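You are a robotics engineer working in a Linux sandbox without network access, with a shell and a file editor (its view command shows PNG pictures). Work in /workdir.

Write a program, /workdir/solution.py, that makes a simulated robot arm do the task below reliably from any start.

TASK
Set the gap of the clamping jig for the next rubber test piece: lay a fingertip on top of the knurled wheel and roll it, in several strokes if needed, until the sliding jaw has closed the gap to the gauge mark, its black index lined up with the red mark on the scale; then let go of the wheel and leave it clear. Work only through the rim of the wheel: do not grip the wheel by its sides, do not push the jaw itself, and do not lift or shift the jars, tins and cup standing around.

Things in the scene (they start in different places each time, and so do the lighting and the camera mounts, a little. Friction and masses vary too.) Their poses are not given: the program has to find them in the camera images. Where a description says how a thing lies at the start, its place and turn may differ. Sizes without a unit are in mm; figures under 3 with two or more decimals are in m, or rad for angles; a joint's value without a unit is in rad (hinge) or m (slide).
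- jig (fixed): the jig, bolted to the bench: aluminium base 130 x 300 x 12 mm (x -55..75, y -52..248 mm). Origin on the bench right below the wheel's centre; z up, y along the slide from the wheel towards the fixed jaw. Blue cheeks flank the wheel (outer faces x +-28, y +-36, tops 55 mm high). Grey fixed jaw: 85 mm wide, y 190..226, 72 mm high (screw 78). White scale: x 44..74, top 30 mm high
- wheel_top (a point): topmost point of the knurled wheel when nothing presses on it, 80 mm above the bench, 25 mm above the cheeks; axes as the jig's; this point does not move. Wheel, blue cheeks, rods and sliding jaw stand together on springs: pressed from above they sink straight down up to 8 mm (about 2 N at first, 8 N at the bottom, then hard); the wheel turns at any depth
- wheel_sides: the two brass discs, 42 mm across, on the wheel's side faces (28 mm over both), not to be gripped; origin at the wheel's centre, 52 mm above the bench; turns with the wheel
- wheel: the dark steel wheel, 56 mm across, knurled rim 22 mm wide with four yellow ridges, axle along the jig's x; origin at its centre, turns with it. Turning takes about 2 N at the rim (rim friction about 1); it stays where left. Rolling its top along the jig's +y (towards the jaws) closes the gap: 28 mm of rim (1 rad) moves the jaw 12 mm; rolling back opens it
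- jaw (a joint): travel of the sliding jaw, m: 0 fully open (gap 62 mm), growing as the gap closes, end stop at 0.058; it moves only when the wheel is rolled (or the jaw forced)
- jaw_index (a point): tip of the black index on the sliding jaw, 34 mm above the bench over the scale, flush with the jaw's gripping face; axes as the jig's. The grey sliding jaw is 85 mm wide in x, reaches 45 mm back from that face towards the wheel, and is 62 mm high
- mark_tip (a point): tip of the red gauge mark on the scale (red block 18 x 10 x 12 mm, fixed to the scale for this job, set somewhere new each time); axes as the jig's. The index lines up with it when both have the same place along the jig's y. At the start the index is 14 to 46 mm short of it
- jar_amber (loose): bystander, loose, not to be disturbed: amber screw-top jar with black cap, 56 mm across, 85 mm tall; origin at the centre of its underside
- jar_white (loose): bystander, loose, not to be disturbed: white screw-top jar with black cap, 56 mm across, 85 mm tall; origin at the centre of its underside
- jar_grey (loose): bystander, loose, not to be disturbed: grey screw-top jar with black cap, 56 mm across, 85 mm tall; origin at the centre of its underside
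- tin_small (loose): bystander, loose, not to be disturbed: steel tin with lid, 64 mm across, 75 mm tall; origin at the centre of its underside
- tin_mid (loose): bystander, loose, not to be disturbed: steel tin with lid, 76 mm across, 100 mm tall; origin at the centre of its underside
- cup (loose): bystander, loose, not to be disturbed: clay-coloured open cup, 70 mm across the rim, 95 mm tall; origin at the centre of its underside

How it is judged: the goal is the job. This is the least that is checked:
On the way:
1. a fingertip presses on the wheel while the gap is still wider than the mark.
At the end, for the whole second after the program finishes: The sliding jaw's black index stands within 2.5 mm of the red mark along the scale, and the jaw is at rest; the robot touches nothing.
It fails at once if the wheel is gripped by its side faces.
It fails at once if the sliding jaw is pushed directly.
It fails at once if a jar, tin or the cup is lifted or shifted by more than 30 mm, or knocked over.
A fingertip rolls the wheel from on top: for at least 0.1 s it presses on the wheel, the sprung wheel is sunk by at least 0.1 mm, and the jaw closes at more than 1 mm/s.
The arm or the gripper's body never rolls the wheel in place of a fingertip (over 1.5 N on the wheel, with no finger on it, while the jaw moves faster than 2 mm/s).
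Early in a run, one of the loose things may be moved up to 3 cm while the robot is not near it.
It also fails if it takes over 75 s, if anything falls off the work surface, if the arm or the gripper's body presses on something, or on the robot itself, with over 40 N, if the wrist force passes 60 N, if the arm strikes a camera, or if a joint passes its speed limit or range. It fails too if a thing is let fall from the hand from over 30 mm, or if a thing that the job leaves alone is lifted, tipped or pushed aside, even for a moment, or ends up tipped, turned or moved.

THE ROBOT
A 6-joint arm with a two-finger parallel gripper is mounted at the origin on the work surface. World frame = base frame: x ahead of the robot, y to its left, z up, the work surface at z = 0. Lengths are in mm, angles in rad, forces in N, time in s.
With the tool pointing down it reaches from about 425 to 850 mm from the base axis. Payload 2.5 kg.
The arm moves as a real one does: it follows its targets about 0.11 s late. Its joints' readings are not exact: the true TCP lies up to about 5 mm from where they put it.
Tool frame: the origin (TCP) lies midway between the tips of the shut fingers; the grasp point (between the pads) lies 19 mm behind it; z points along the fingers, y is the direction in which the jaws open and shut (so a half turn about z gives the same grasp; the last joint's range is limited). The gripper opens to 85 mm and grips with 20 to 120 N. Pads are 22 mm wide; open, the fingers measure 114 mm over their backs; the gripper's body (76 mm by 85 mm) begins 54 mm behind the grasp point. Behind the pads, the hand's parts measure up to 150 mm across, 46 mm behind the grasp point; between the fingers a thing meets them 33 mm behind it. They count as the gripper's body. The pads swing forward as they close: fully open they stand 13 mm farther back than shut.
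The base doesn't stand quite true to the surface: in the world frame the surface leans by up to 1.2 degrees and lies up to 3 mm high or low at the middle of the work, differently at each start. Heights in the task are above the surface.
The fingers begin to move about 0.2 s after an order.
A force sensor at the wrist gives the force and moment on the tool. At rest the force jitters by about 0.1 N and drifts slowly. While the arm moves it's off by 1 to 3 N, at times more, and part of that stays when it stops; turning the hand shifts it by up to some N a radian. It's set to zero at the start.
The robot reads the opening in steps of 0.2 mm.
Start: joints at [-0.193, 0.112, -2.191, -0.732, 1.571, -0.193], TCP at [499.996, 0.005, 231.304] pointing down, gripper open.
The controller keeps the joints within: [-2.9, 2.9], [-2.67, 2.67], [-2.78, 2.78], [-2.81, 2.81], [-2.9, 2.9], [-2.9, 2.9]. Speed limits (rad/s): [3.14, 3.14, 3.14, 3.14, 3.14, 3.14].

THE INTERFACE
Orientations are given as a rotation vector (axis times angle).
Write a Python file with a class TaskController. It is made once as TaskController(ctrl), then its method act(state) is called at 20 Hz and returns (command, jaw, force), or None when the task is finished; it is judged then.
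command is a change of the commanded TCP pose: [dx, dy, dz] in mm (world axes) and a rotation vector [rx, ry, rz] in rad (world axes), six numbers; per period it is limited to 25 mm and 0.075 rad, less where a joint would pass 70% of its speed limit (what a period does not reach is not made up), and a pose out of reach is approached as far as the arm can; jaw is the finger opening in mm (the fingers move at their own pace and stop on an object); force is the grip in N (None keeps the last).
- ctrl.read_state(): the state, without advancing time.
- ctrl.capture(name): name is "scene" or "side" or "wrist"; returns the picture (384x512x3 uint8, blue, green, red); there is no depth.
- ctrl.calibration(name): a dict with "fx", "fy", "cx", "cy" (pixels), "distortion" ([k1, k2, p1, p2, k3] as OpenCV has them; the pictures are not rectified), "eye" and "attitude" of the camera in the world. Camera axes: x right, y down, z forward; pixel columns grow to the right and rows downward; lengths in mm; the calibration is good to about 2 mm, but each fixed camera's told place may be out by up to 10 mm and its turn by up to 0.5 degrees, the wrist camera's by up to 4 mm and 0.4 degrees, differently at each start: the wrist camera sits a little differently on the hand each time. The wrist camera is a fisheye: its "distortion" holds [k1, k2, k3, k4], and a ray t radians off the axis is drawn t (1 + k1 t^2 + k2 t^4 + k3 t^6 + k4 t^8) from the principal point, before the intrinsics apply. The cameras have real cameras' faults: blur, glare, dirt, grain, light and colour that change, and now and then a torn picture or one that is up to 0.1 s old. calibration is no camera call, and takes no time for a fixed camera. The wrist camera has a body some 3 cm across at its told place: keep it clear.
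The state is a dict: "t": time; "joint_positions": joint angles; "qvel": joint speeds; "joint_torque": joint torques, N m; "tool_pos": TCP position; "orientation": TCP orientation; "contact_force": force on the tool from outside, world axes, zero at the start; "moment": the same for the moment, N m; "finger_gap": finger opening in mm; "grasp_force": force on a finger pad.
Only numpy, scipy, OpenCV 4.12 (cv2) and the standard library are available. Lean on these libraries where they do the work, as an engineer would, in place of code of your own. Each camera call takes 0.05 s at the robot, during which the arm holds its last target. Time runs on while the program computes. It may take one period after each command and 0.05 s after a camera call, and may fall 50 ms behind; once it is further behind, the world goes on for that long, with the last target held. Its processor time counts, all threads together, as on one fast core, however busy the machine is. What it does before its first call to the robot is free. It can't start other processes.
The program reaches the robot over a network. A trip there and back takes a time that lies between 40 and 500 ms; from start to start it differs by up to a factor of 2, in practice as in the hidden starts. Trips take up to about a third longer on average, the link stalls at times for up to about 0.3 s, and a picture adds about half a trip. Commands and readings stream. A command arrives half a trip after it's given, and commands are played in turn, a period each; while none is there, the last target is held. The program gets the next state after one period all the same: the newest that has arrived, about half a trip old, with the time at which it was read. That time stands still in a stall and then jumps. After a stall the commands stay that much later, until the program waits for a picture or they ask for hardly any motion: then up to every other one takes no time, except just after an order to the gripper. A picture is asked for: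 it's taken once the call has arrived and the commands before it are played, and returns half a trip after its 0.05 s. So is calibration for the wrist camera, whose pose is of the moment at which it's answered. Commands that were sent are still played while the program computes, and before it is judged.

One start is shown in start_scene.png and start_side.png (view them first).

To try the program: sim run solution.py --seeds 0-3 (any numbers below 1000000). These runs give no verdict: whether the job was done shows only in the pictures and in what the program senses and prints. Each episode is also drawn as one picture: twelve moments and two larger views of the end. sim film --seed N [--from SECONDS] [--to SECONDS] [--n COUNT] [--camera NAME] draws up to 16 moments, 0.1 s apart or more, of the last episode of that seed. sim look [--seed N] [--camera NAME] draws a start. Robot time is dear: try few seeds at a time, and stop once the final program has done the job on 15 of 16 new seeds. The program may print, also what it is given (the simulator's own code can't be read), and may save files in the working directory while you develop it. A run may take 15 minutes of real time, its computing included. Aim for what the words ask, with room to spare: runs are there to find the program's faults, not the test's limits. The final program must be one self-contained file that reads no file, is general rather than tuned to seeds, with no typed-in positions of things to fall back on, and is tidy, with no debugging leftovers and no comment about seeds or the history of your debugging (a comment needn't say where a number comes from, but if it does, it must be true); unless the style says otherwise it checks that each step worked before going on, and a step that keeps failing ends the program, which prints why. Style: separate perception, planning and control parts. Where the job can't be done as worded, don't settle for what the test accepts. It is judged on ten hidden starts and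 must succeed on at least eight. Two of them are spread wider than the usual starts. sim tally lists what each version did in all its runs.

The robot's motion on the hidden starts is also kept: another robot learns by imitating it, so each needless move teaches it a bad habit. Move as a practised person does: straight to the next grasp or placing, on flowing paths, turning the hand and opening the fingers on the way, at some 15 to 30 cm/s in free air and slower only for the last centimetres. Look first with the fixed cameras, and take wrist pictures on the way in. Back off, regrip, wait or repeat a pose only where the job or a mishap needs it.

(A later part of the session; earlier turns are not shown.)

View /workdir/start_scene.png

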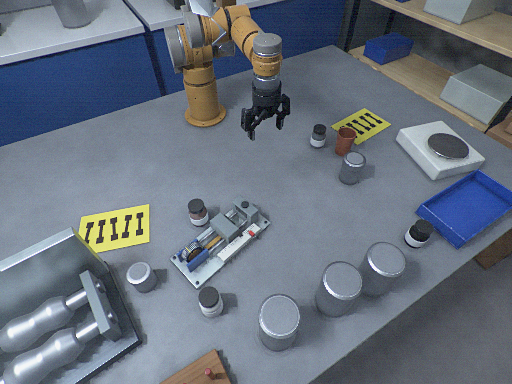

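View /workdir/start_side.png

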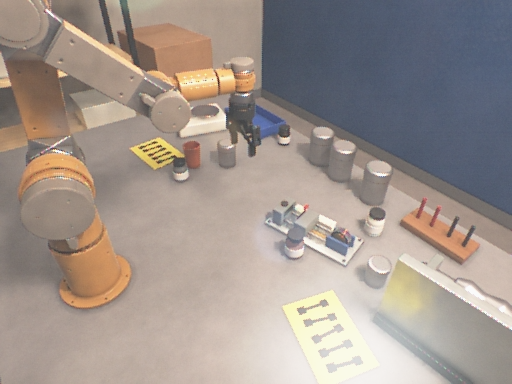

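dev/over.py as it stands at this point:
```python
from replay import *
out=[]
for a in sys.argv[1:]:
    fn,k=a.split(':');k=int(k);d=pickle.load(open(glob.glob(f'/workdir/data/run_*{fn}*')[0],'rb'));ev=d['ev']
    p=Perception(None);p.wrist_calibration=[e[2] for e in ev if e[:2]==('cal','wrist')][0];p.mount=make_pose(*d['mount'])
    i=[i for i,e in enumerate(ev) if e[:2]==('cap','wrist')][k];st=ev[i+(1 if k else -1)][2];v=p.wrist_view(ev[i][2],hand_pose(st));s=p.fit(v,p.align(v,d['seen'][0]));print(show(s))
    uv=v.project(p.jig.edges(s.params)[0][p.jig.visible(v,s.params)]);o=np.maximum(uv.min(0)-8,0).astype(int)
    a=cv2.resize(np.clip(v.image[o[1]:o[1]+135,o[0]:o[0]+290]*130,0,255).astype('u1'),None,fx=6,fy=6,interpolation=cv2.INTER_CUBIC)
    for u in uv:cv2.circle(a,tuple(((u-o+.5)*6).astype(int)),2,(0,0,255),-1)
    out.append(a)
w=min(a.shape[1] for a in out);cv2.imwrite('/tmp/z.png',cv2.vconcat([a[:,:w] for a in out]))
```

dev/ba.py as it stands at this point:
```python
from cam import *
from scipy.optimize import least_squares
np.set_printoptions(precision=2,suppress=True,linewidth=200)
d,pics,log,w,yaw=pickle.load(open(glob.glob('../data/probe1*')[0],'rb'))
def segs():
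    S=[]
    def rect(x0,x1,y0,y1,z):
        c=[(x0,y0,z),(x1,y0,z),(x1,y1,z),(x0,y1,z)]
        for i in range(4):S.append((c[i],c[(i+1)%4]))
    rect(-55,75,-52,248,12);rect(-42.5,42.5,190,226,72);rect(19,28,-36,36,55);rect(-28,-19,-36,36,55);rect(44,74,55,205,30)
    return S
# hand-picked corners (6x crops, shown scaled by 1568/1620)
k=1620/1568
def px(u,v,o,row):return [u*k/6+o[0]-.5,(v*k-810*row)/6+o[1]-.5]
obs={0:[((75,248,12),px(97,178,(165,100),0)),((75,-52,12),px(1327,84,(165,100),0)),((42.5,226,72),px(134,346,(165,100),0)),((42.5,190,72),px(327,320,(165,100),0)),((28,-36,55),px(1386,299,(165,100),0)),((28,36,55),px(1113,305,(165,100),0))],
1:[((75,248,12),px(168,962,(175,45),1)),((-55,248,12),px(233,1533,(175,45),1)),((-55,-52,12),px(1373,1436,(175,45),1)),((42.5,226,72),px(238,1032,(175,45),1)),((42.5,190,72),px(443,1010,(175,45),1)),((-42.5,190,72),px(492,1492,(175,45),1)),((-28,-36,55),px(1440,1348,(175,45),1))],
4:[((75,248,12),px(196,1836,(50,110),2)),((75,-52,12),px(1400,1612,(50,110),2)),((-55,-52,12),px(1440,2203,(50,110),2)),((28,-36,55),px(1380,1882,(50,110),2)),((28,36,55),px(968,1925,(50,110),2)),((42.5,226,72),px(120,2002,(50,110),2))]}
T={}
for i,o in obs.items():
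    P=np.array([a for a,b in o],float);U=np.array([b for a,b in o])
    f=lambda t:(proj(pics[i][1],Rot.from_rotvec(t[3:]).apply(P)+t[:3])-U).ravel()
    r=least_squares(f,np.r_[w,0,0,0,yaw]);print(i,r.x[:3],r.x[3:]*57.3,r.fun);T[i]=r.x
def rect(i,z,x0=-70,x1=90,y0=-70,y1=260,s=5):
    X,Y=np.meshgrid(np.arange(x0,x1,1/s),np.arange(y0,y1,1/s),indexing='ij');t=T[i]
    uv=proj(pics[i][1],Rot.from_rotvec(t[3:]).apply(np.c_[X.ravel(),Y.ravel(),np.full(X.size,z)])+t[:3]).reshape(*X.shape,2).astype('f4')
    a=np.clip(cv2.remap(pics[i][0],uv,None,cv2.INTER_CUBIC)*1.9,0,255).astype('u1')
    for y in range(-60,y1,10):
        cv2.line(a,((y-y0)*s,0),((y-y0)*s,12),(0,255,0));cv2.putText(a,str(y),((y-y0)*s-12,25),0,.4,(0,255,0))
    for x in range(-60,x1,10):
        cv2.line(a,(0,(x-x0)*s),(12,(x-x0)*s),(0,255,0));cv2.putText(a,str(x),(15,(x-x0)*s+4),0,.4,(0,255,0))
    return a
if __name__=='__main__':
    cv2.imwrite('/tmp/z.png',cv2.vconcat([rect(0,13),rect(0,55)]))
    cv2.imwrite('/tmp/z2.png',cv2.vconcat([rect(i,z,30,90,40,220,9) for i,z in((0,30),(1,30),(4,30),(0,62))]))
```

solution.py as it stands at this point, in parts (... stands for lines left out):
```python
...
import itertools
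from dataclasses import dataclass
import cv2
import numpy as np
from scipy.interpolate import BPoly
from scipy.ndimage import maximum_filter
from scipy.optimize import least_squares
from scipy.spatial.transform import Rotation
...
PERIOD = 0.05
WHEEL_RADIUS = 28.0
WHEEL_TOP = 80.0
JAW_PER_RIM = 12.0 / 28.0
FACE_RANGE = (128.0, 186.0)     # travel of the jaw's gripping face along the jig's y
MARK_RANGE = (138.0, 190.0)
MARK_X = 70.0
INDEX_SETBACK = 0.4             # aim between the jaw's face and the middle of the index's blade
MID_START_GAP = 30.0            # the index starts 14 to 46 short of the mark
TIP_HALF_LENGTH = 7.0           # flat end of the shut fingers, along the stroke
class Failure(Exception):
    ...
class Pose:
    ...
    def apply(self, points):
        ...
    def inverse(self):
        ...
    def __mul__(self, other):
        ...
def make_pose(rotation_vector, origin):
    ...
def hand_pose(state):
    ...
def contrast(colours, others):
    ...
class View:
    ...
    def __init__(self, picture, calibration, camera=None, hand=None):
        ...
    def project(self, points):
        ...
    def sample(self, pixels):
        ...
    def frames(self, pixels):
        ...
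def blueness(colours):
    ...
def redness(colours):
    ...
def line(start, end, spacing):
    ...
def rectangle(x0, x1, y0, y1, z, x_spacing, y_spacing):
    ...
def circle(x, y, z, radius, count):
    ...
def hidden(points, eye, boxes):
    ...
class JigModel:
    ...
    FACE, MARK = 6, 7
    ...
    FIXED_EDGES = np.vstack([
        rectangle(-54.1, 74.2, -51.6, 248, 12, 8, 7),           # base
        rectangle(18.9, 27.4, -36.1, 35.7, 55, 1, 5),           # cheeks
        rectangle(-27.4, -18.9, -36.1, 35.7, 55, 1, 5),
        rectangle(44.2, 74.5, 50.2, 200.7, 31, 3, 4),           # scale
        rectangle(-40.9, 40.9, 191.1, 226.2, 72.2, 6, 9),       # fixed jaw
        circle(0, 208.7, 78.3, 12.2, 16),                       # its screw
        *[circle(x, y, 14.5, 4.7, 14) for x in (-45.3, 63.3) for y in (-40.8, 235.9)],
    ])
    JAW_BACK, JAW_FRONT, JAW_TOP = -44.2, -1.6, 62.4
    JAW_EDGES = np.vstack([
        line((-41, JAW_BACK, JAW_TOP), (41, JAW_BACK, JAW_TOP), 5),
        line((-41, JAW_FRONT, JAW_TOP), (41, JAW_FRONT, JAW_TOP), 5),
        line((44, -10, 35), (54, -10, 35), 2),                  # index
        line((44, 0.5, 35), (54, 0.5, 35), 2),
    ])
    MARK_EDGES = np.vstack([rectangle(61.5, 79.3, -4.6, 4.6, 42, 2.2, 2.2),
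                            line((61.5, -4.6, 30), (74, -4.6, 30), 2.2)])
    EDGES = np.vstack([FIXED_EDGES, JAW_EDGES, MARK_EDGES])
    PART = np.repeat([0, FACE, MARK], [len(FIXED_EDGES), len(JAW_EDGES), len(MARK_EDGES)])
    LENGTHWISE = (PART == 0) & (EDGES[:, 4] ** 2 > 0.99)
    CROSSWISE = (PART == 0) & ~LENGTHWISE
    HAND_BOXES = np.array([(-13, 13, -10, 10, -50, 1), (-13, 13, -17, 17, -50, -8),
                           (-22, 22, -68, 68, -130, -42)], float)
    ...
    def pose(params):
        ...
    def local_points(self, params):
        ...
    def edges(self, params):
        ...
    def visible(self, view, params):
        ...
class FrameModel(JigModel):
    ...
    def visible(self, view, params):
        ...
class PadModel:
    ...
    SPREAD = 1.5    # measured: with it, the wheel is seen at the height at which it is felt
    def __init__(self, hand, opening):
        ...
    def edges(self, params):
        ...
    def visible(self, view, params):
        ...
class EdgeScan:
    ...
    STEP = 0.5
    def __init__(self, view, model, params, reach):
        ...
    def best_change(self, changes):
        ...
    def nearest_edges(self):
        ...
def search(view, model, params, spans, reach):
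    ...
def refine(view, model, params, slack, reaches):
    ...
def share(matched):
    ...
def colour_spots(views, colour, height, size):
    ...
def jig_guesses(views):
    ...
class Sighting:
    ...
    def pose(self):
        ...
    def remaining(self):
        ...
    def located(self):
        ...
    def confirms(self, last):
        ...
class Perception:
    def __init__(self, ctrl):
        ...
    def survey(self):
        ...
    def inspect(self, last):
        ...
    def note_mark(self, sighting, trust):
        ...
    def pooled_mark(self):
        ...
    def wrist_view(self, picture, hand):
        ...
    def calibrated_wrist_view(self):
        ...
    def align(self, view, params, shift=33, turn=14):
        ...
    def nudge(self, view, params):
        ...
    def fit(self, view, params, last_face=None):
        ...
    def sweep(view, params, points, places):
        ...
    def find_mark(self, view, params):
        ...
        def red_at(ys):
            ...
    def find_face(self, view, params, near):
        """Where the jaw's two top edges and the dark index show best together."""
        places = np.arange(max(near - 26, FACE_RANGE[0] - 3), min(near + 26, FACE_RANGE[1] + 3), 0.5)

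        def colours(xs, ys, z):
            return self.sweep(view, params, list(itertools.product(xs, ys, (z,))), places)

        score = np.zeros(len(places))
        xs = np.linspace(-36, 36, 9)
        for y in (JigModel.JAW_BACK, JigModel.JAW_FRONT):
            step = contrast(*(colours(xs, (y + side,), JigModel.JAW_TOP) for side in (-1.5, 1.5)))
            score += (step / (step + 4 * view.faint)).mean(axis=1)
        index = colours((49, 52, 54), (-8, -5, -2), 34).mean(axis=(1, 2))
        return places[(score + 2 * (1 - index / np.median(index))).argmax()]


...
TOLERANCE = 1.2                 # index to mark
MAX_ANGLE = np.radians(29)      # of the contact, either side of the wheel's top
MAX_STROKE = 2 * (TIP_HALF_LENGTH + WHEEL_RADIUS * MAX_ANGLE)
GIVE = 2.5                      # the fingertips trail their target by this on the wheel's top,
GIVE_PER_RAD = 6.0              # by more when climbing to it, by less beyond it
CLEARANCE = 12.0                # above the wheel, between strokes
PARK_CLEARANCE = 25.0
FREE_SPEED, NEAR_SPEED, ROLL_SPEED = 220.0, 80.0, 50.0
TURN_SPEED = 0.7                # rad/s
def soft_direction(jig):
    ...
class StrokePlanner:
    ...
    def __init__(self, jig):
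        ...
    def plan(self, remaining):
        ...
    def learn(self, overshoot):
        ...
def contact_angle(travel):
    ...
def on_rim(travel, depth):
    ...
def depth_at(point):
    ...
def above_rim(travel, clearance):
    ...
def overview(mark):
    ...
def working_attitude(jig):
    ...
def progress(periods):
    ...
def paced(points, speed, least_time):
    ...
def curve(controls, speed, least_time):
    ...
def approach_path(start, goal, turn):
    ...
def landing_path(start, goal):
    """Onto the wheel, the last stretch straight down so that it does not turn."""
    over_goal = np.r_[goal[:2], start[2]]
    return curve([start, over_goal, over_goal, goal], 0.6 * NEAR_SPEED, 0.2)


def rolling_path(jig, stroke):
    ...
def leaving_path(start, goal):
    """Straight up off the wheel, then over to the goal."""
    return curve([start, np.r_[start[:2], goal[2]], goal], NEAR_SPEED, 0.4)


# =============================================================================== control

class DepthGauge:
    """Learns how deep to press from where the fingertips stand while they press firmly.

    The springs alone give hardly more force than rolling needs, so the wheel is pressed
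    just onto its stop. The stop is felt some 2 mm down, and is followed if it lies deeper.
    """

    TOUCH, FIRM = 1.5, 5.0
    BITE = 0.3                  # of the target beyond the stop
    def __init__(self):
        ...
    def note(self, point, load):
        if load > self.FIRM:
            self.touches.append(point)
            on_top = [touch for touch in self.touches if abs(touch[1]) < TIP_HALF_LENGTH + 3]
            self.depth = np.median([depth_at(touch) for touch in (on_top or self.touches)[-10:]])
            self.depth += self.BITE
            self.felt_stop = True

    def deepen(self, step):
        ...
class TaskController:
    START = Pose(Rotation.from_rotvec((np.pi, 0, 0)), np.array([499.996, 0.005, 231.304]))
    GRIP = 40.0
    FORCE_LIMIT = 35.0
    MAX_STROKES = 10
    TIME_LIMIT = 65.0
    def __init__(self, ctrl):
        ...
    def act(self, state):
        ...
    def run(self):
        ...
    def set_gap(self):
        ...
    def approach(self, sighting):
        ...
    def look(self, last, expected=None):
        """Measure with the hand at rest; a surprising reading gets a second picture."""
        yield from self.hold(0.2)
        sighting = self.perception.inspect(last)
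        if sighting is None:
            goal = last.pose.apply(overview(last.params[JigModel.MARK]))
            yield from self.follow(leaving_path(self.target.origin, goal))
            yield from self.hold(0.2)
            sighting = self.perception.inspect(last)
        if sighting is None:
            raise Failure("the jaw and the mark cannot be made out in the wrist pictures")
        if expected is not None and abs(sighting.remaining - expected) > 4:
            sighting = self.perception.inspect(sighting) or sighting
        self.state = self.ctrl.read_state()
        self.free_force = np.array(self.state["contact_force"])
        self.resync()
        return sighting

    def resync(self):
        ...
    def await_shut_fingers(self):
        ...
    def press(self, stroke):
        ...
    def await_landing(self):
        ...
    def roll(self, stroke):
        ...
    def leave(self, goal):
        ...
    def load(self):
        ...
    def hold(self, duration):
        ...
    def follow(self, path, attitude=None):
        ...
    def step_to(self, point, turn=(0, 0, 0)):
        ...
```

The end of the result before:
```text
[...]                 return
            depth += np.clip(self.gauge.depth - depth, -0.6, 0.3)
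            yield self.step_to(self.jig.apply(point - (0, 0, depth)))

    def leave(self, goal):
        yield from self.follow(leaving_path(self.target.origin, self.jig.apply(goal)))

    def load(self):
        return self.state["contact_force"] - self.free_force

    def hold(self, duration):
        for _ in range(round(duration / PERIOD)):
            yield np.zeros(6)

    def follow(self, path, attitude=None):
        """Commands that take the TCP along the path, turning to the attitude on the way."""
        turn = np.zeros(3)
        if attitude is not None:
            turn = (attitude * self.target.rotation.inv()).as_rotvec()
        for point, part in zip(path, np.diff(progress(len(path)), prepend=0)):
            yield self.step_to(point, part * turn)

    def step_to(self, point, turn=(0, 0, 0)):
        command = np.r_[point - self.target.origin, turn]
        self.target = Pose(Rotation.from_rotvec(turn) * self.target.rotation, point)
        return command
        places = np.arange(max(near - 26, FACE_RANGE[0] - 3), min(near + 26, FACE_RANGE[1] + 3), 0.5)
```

```bash
cd /workdir; python3 - <<'E'
s=open('solution.py').read()
def rep(a,b):
    global s
    assert s.count(a)==1,a
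    s=s.replace(a,b)
rep("        if load > self.FIRM:\n","        if load > self.FIRM and depth_at(point) > -self.OUT_OF_REACH:\n")
rep("    BITE = 0.3 ","    OUT_OF_REACH = 5.0          # this far above the rim, a force is the sensor's error\n    BITE = 0.3 ")
rep("np.arange(max(near - 26, FACE_RANGE[0] - 3), min(near + 26, FACE_RANGE[1] + 3), 0.5)","np.arange(max(near - 26, FACE_RANGE[0] - 3),\n                           min(near + 26, FACE_RANGE[1] + 3), 0.5)")
rep("    return curve([start, over_goal, over_goal, goal], 0.6 * NEAR_SPEED, 0.2)","    speed = max(0.6 * NEAR_SPEED, np.linalg.norm(goal - start) / 1.3)\n    return curve([start, over_goal, over_goal, goal], speed, 0.2)")
rep("self.follow(leaving_path(self.target.origin, goal))","self.follow(approach_path(self.target.origin, goal, turn=0))")
open('solution.py','w').write(s)
E
sed -n 336,500p solution.py; sim run solution.py --seeds 100-115 | grep -v -e drawn -e printed
```

```text
        maps.append(np.maximum(blur - 1.5 * wider, 0))
    agreed = np.median(maps, axis=0) + 0.2 * np.mean(maps, axis=0)
    peaks = np.argwhere((agreed == maximum_filter(agreed, 9)) & (agreed > 0.001))
    return [(agreed[tuple(peak)], low + cell * peak) for peak in peaks]


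def jig_guesses(views):
    """Jig parameters from pairs of a blue and a red spot, the likeliest first."""
    guesses = []
    for (blue, cheeks), (red, mark) in itertools.product(
            colour_spots(views, blueness, 38, 80), colour_spots(views, redness, 34, 28)):
        dx, dy = mark - cheeks
        distance = np.hypot(dx, dy)
        if 130 < distance < 215:
            yaw = np.arctan2(dy, dx) - np.arccos(MARK_X / distance)
            origin = cheeks - 8 * np.array([-np.sin(yaw), np.cos(yaw)])
            mark_y = np.sqrt(distance ** 2 - MARK_X ** 2) + 8
            face_y = max(mark_y - MID_START_GAP, FACE_RANGE[0])
            guesses.append((blue * red, np.r_[origin, 0, 0, 0, np.degrees(yaw), face_y, mark_y]))
    return [params for _, params in sorted(guesses, key=lambda guess: -guess[0])]


@dataclass(frozen=True)
class Sighting:
    params: np.ndarray
    jig_fit: float
    jaw_fit: float
    mark_clarity: float

    @property
    def pose(self):
        return JigModel.pose(self.params)

    @property
    def remaining(self):
        """How far the index is short of the mark."""
        return self.params[JigModel.MARK] - self.params[JigModel.FACE] + INDEX_SETBACK

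    @property
    def located(self):
        return self.jig_fit > 0.65

    def confirms(self, last):
        """The jaw is made out, on a jig that fits well or at least lies where it did."""
        shift = abs(self.params - last.params)
        unmoved = shift[:3].max() < 8 and shift[3:6].max() < 2
        return self.jaw_fit > 0.4 and (self.located or unmoved and self.jig_fit > 0.45)


class Perception:
    def __init__(self, ctrl):
        self.ctrl = ctrl
        self.jig, self.frame = JigModel(), FrameModel()
        self.wrist_calibration = None
        self.mount = None
        self.marks = []

    def survey(self):
        """Find the jig from the start pose, and place the wrist camera on the hand."""
        for _ in range(3):
            scene, side = (View(self.ctrl.capture(name), self.ctrl.calibration(name))
                           for name in ("scene", "side"))
            wrist = self.calibrated_wrist_view()
            for guess in jig_guesses([scene, side, wrist])[:6]:
                far = self.fit(scene, self.align(scene, guess))
                if far.located:
                    self.note_mark(far, trust=0.3)
                    near = self.fit(wrist, self.align(wrist, far.params, shift=21, turn=3))
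                else:
                    near = self.fit(wrist, self.align(wrist, guess))
                if near.located:
                    self.note_mark(near, trust=1.5)
                if near.located or far.located:
                    return near if near.located else far
        raise Failure("the jig was not found in the pictures")

    def inspect(self, last):
        """Measure the jig and its gap in a wrist picture; None if two pictures fail."""
        for _ in range(2):
            picture = self.ctrl.capture("wrist")
            view = self.wrist_view(picture, hand_pose(self.ctrl.read_state()))
            face = last.params[JigModel.FACE]
            sighting = self.fit(view, self.nudge(view, last.params), face)
            if not sighting.confirms(last):
                sighting = self.fit(view, self.align(view, last.params, shift=21, turn=3), face)
            if sighting.confirms(last):
                self.note_mark(sighting, trust=1.0)
                if self.marks:
                    sighting.params[JigModel.MARK] = self.pooled_mark()
                    return sighting
        return None

    def note_mark(self, sighting, trust):
        if sighting.mark_clarity > 0:
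            self.marks.append((sighting.params[JigModel.MARK],
                               trust * min(sighting.mark_clarity, 0.2)))

    def pooled_mark(self):
        """The mark does not move: the weighted mean of the readings that agree."""
        places, weights = np.array(self.marks).T
        agreeing = (abs(places - places[:, None]) < 2.5) * weights
        return np.average(places, weights=agreeing[agreeing.sum(axis=1).argmax()])

    def wrist_view(self, picture, hand):
        return View(picture, self.wrist_calibration, hand * self.mount, hand)

    def calibrated_wrist_view(self):
        """A wrist view, with the camera's told mount corrected by where the pads appear."""
        self.wrist_calibration = told = self.ctrl.calibration("wrist")
        state = self.ctrl.read_state()
        hand = hand_pose(state)
        self.mount = hand.inverse() * make_pose(told["attitude"], told["eye"])
        pads = PadModel(hand, state["finger_gap"])
        for _ in range(3):
            picture = self.ctrl.capture("wrist")
            view = self.wrist_view(picture, hand)
            shift = search(view, pads, np.zeros(3), dict.fromkeys(range(3), (11, 1)), reach=26)
            shift, matched = refine(view, pads, shift, slack=(3, 3, 3), reaches=(3, 2, 2))
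            if share(matched) > 0.6:
                self.mount = Pose(self.mount.rotation, self.mount.origin - shift)
                return self.wrist_view(picture, hand)
        raise Failure("the fingertips cannot be made out in the wrist pictures")

    def align(self, view, params, shift=33, turn=14):
        """Slide and turn a rough guess onto the jig's edges."""
        params = search(view, self.frame, params,
                        {0: (shift, 3), 1: (shift, 3), 5: (turn, 1)}, reach=50)
        return self.nudge(view, params)

    def nudge(self, view, params):
        return search(view, self.frame, params,
                      {0: (7.5, 1.5), 1: (7.5, 1.5), 2: (9, 3), 5: (2, 0.5)}, reach=18)

    def fit(self, view, params, last_face=None):
        slack = (9, 9, 9, 2, 2, 3, 9, 9)
        params, _ = refine(view, self.frame, params, slack, reaches=(3, 2))
        params[JigModel.MARK], clarity = self.find_mark(view, params)
        near = params[JigModel.MARK] - MID_START_GAP if last_face is None else last_face
        params[JigModel.FACE] = self.find_face(view, params, near)
        params, matched = refine(view, self.jig, params, slack, reaches=(2, 2, 2))
        jig_fit = min(share(matched[JigModel.LENGTHWISE]), share(matched[JigModel.CROSSWISE]))
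        jaw_fit, mark_fit = (share(matched[JigModel.PART == part])
                             for part in (JigModel.FACE, JigModel.MARK))
        return Sighting(params, jig_fit, jaw_fit, clarity if mark_fit > 0.4 else 0.0)

    @staticmethod
    def sweep(view, params, points, places):
        """Colours at jig-frame points as they are slid to each of the places along y."""
        slid = np.array(points, float) + np.outer(places, (0, 1, 0))[:, None]
        pixels = view.project(JigModel.pose(params).apply(slid.reshape(-1, 3)))
        return view.sample(pixels.reshape(len(places), -1, 2))

    def find_mark(self, view, params):
        """Where the block's outline is reddest against its flanks, and how clear it is.

        Glare takes the top of the block before its side, which misleads the more the
        more it is seen from the side; clarity is the redness beyond what that calls for.
        """
        places = np.arange(*MARK_RANGE, 0.5)
        eye = JigModel.pose(params).inverse().apply(view.camera.origin)
        lean = (params[JigModel.MARK] - eye[1]) / (eye[2] - 36)
        half = 5 + 6 * abs(lean)

        def red_at(ys):
            points = list(itertools.product((64, 67, 70, 73), ys, (36,)))
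seed 100: ran (8.67 s, 0.2 s of it while the program computed)
  peaks (forces smoothed over 0.04 s; joint_speed as a share of its limit): {'wrist_N': 32.26, 'joint_speed': 0.28}
    Gap set in 2 stroke(s); the index is 0.6 mm from the mark.
seed 101: ran (8.63 s, 0.18 s of it while the program computed)
  peaks (forces smoothed over 0.04 s; joint_speed as a share of its limit): {'wrist_N': 13.93, 'joint_speed': 0.22}
    Gap set in 2 stroke(s); the index is 0.0 mm from the mark.
seed 102: ran (7.43 s, 0.23 s of it while the program computed)
  peaks (forces smoothed over 0.04 s; joint_speed as a share of its limit): {'wrist_N': 19.7, 'joint_speed': 0.39}
    Gap set in 2 stroke(s); the index is 0.0 mm from the mark.
seed 103: ran (7.97 s, 0.22 s of it while the program computed)
  peaks (forces smoothed over 0.04 s; joint_speed as a share of its limit): {'wrist_N': 17.76, 'joint_speed': 0.45}
    Gap set in 2 stroke(s); the index is 0.4 mm from the mark.
seed 104: ran (7.48 s, 0.16 s of it while the program computed)
  peaks (forces smoothed over 0.04 s; joint_speed as a share of its limit): {'wrist_N': 18.46, 'joint_speed': 0.27}
    Gap set in 2 stroke(s); the index is 0.2 mm from the mark.
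seed 105: ran (7.25 s, 0.13 s of it while the program computed)
  peaks (forces smoothed over 0.04 s; joint_speed as a share of its limit): {'wrist_N': 14.94, 'joint_speed': 0.28}
    Gap set in 2 stroke(s); the index is 0.1 mm from the mark.
seed 106: ran (8.56 s, 0.18 s of it while the program computed)
  peaks (forces smoothed over 0.04 s; joint_speed as a share of its limit): {'wrist_N': 8.64, 'joint_speed': 0.25}
    Gap set in 2 stroke(s); the index is 0.9 mm from the mark.
seed 107: ran (5.93 s, 0.1 s of it while the program computed)
  peaks (forces smoothed over 0.04 s; joint_speed as a share of its limit): {'wrist_N': 11.55, 'joint_speed': 0.26}
    Gap set in 1 stroke(s); the index is 0.7 mm from the mark.
seed 108: ran (6.65 s, 0.27 s of it while the program computed)
  peaks (forces smoothed over 0.04 s; joint_speed as a share of its limit): {'wrist_N': 12.64, 'joint_speed': 0.22}
    Gap set in 1 stroke(s); the index is 0.5 mm from the mark.
seed 109: ran (8.36 s, 0.23 s of it while the program computed)
  peaks (forces smoothed over 0.04 s; joint_speed as a share of its limit): {'wrist_N': 20.5, 'joint_speed': 0.27}
    Gap set in 2 stroke(s); the index is 0.4 mm from the mark.
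seed 110: ran (9.6 s, 0.17 s of it while the program computed)
  peaks (forces smoothed over 0.04 s; joint_speed as a share of its limit): {'wrist_N': 18.85, 'joint_speed': 0.29}
    Gap set in 3 stroke(s); the index is 0.4 mm from the mark.
seed 111: ran (9.53 s, 0.11 s of it while the program computed)
  peaks (forces smoothed over 0.04 s; joint_speed as a share of its limit): {'wrist_N': 16.23, 'joint_speed': 0.34}
    Gap set in 3 stroke(s); the index is 1.0 mm from the mark.
seed 112: ran (8.22 s, 0.12 s of it while the program computed)
  peaks (forces smoothed over 0.04 s; joint_speed as a share of its limit): {'wrist_N': 18.99, 'joint_speed': 0.28}
    Gap set in 2 stroke(s); the index is 0.4 mm from the mark.
seed 113: ran (8.2 s, 0.15 s of it while the program computed)
  peaks (forces smoothed over 0.04 s; joint_speed as a share of its limit): {'wrist_N': 16.6, 'joint_speed': 0.32}
    Gap set in 2 stroke(s); the index is 0.2 mm from the mark.
seed 114: ran (9.88 s, 0.14 s of it while the program computed)
  peaks (forces smoothed over 0.04 s; joint_speed as a share of its limit): {'wrist_N': 12.63, 'joint_speed': 0.28}
    Gap set in 3 stroke(s); the index is 0.9 mm from the mark.
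seed 115: ran (8.44 s, 0.23 s of it while the program computed)
  peaks (forces smoothed over 0.04 s; joint_speed as a share of its limit): {'wrist_N': 13.16, 'joint_speed': 0.27}
    Gap set in 2 stroke(s); the index is 0.2 mm from the mark.
16 run
```

```bash
cd /workdir; python3 -c "
import cv2,glob
fs=[sorted(glob.glob(f'pics/film_*_{s}.png'))[-1] for s in range(100,116)];print(fs[0])
im=[cv2.imread(f) for f in fs]
c=[cv2.putText(cv2.resize(i[675+140:675+250,100:320],None,fx=2.2,fy=2.2,interpolation=cv2.INTER_CUBIC),str(100+k),(5,20),0,.6,(0,255,255),2) for k,i in enumerate(im)]
cv2.imwrite('/tmp/z.png',cv2.vconcat([cv2.hconcat(c[i:i+4]) for i in range(0,16,4)]))
c=[cv2.hconcat([i[20:190,50:270],i[470:640,950:1170]]) for i in im]
cv2.imwrite('/tmp/z2.png',cv2.vconcat([cv2.hconcat(c[i:i+4]) for i in range(0,16,4)]))
cv2.imwrite('/tmp/z3.png',im[0])"; sim tally | tail -20; grep -n -i -E "seed|debug|open\(" solution.py; awk 'length>100' solution.py
```

View /tmp/z.png

View /tmp/z2.png

View /tmp/z3.png

```text
pics/film_57_100.png
version 1, dev/probe0.py: 4 runs, on seeds 0-3; peak wrist force 0 N, highest fall 0 mm, largest shift of a thing to be left alone 0 mm
version 2, dev/probe1.py: 1 runs, on seeds 1; peak wrist force 21 N, highest fall 0 mm, largest shift of a thing to be left alone 0 mm
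version 3, dev/probe2.py: 3 runs, on seeds 1-3; peak wrist force 36 N, highest fall 0 mm, largest shift of a thing to be left alone 0 mm
version 4, dev/probe3.py: 1 runs, on seeds 3; peak wrist force 19 N, highest fall 0 mm, largest shift of a thing to be left alone 0 mm
version 5, dev/wrap.py: 6 runs, on seeds 4-9; peak wrist force 31 N, highest fall 0 mm, largest shift of a thing to be left alone 0 mm
version 6, dev/wrap.py: 26 runs, on seeds 10-31; peak wrist force 30 N, highest fall 0 mm, largest shift of a thing to be left alone 0 mm
version 7, solution.py as it stands: 16 runs, on seeds 100-115; peak wrist force 32 N, highest fall 0 mm, largest shift of a thing to be left alone 0 mm
```

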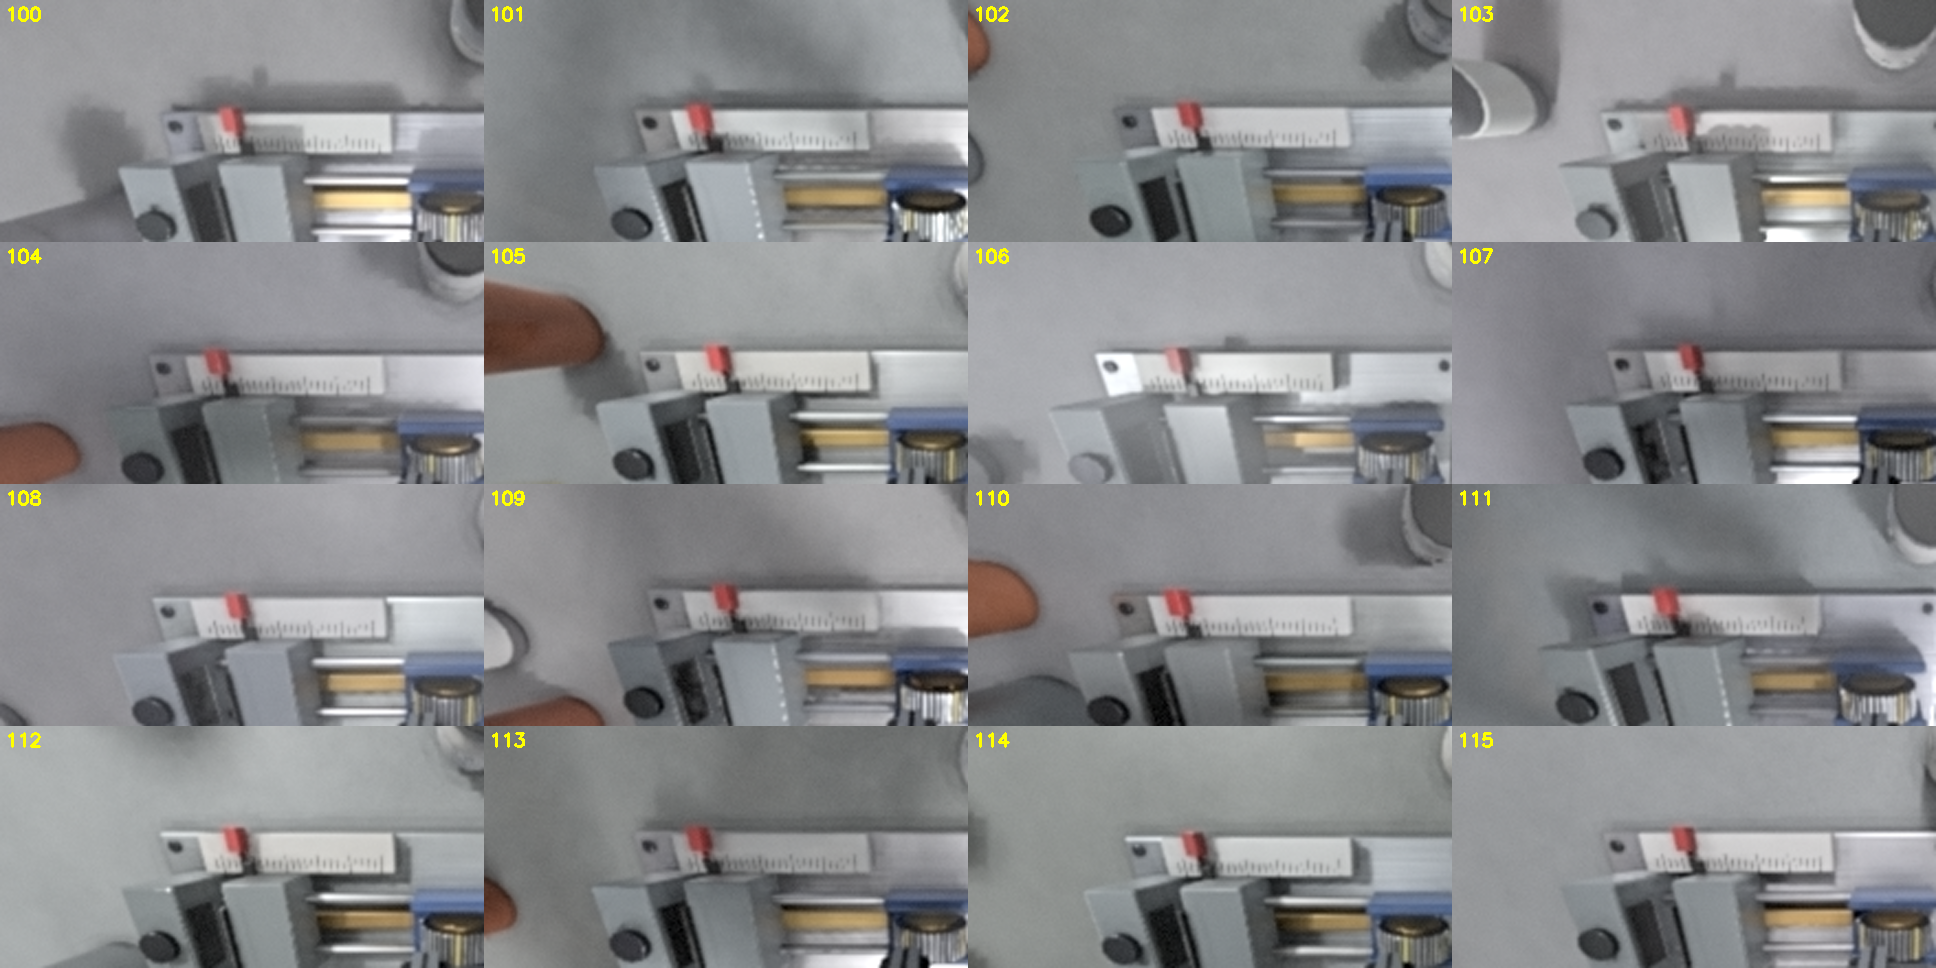

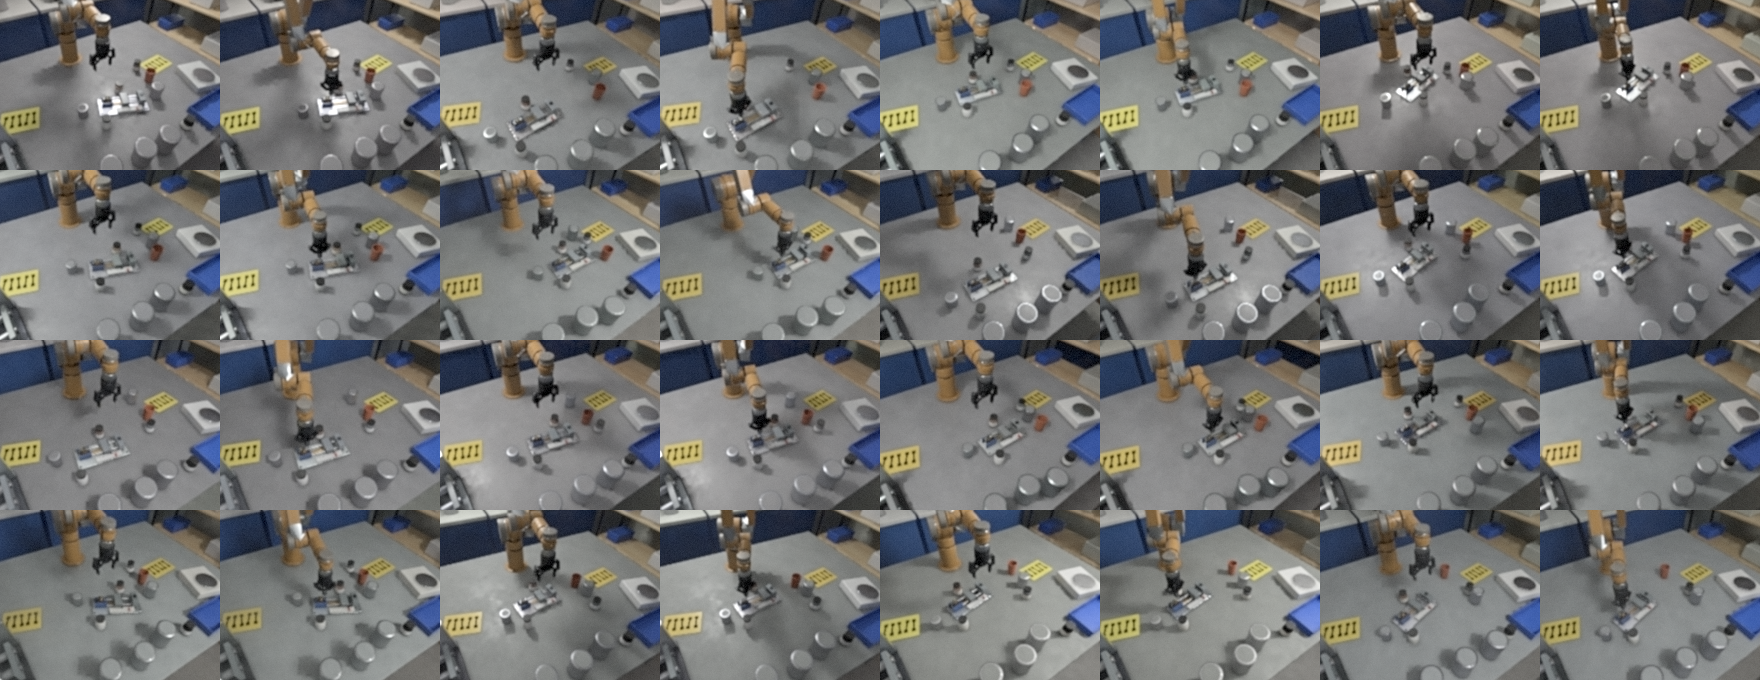

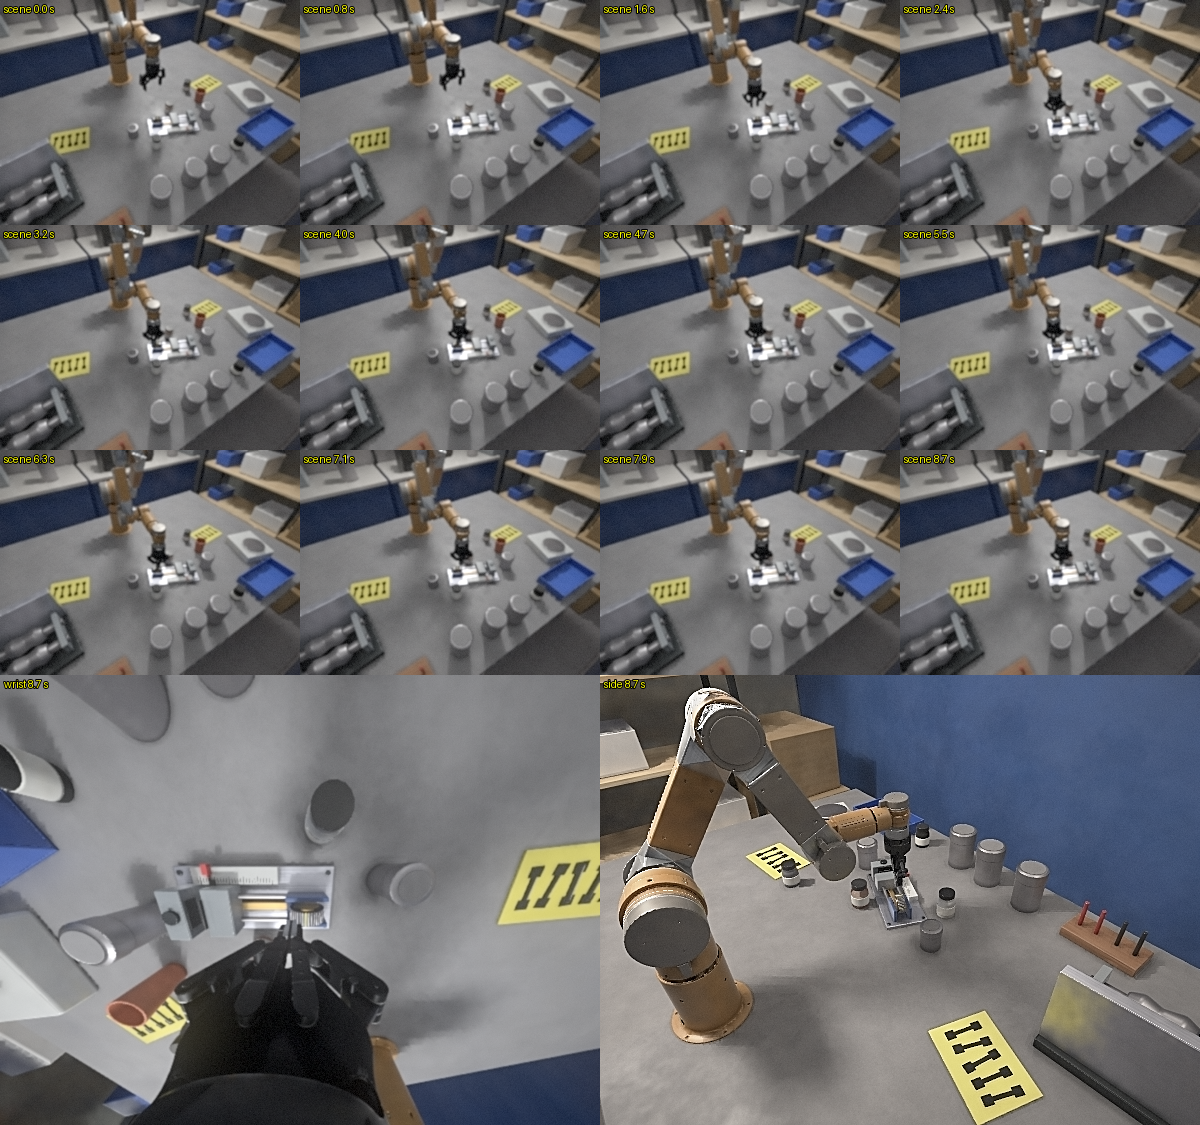

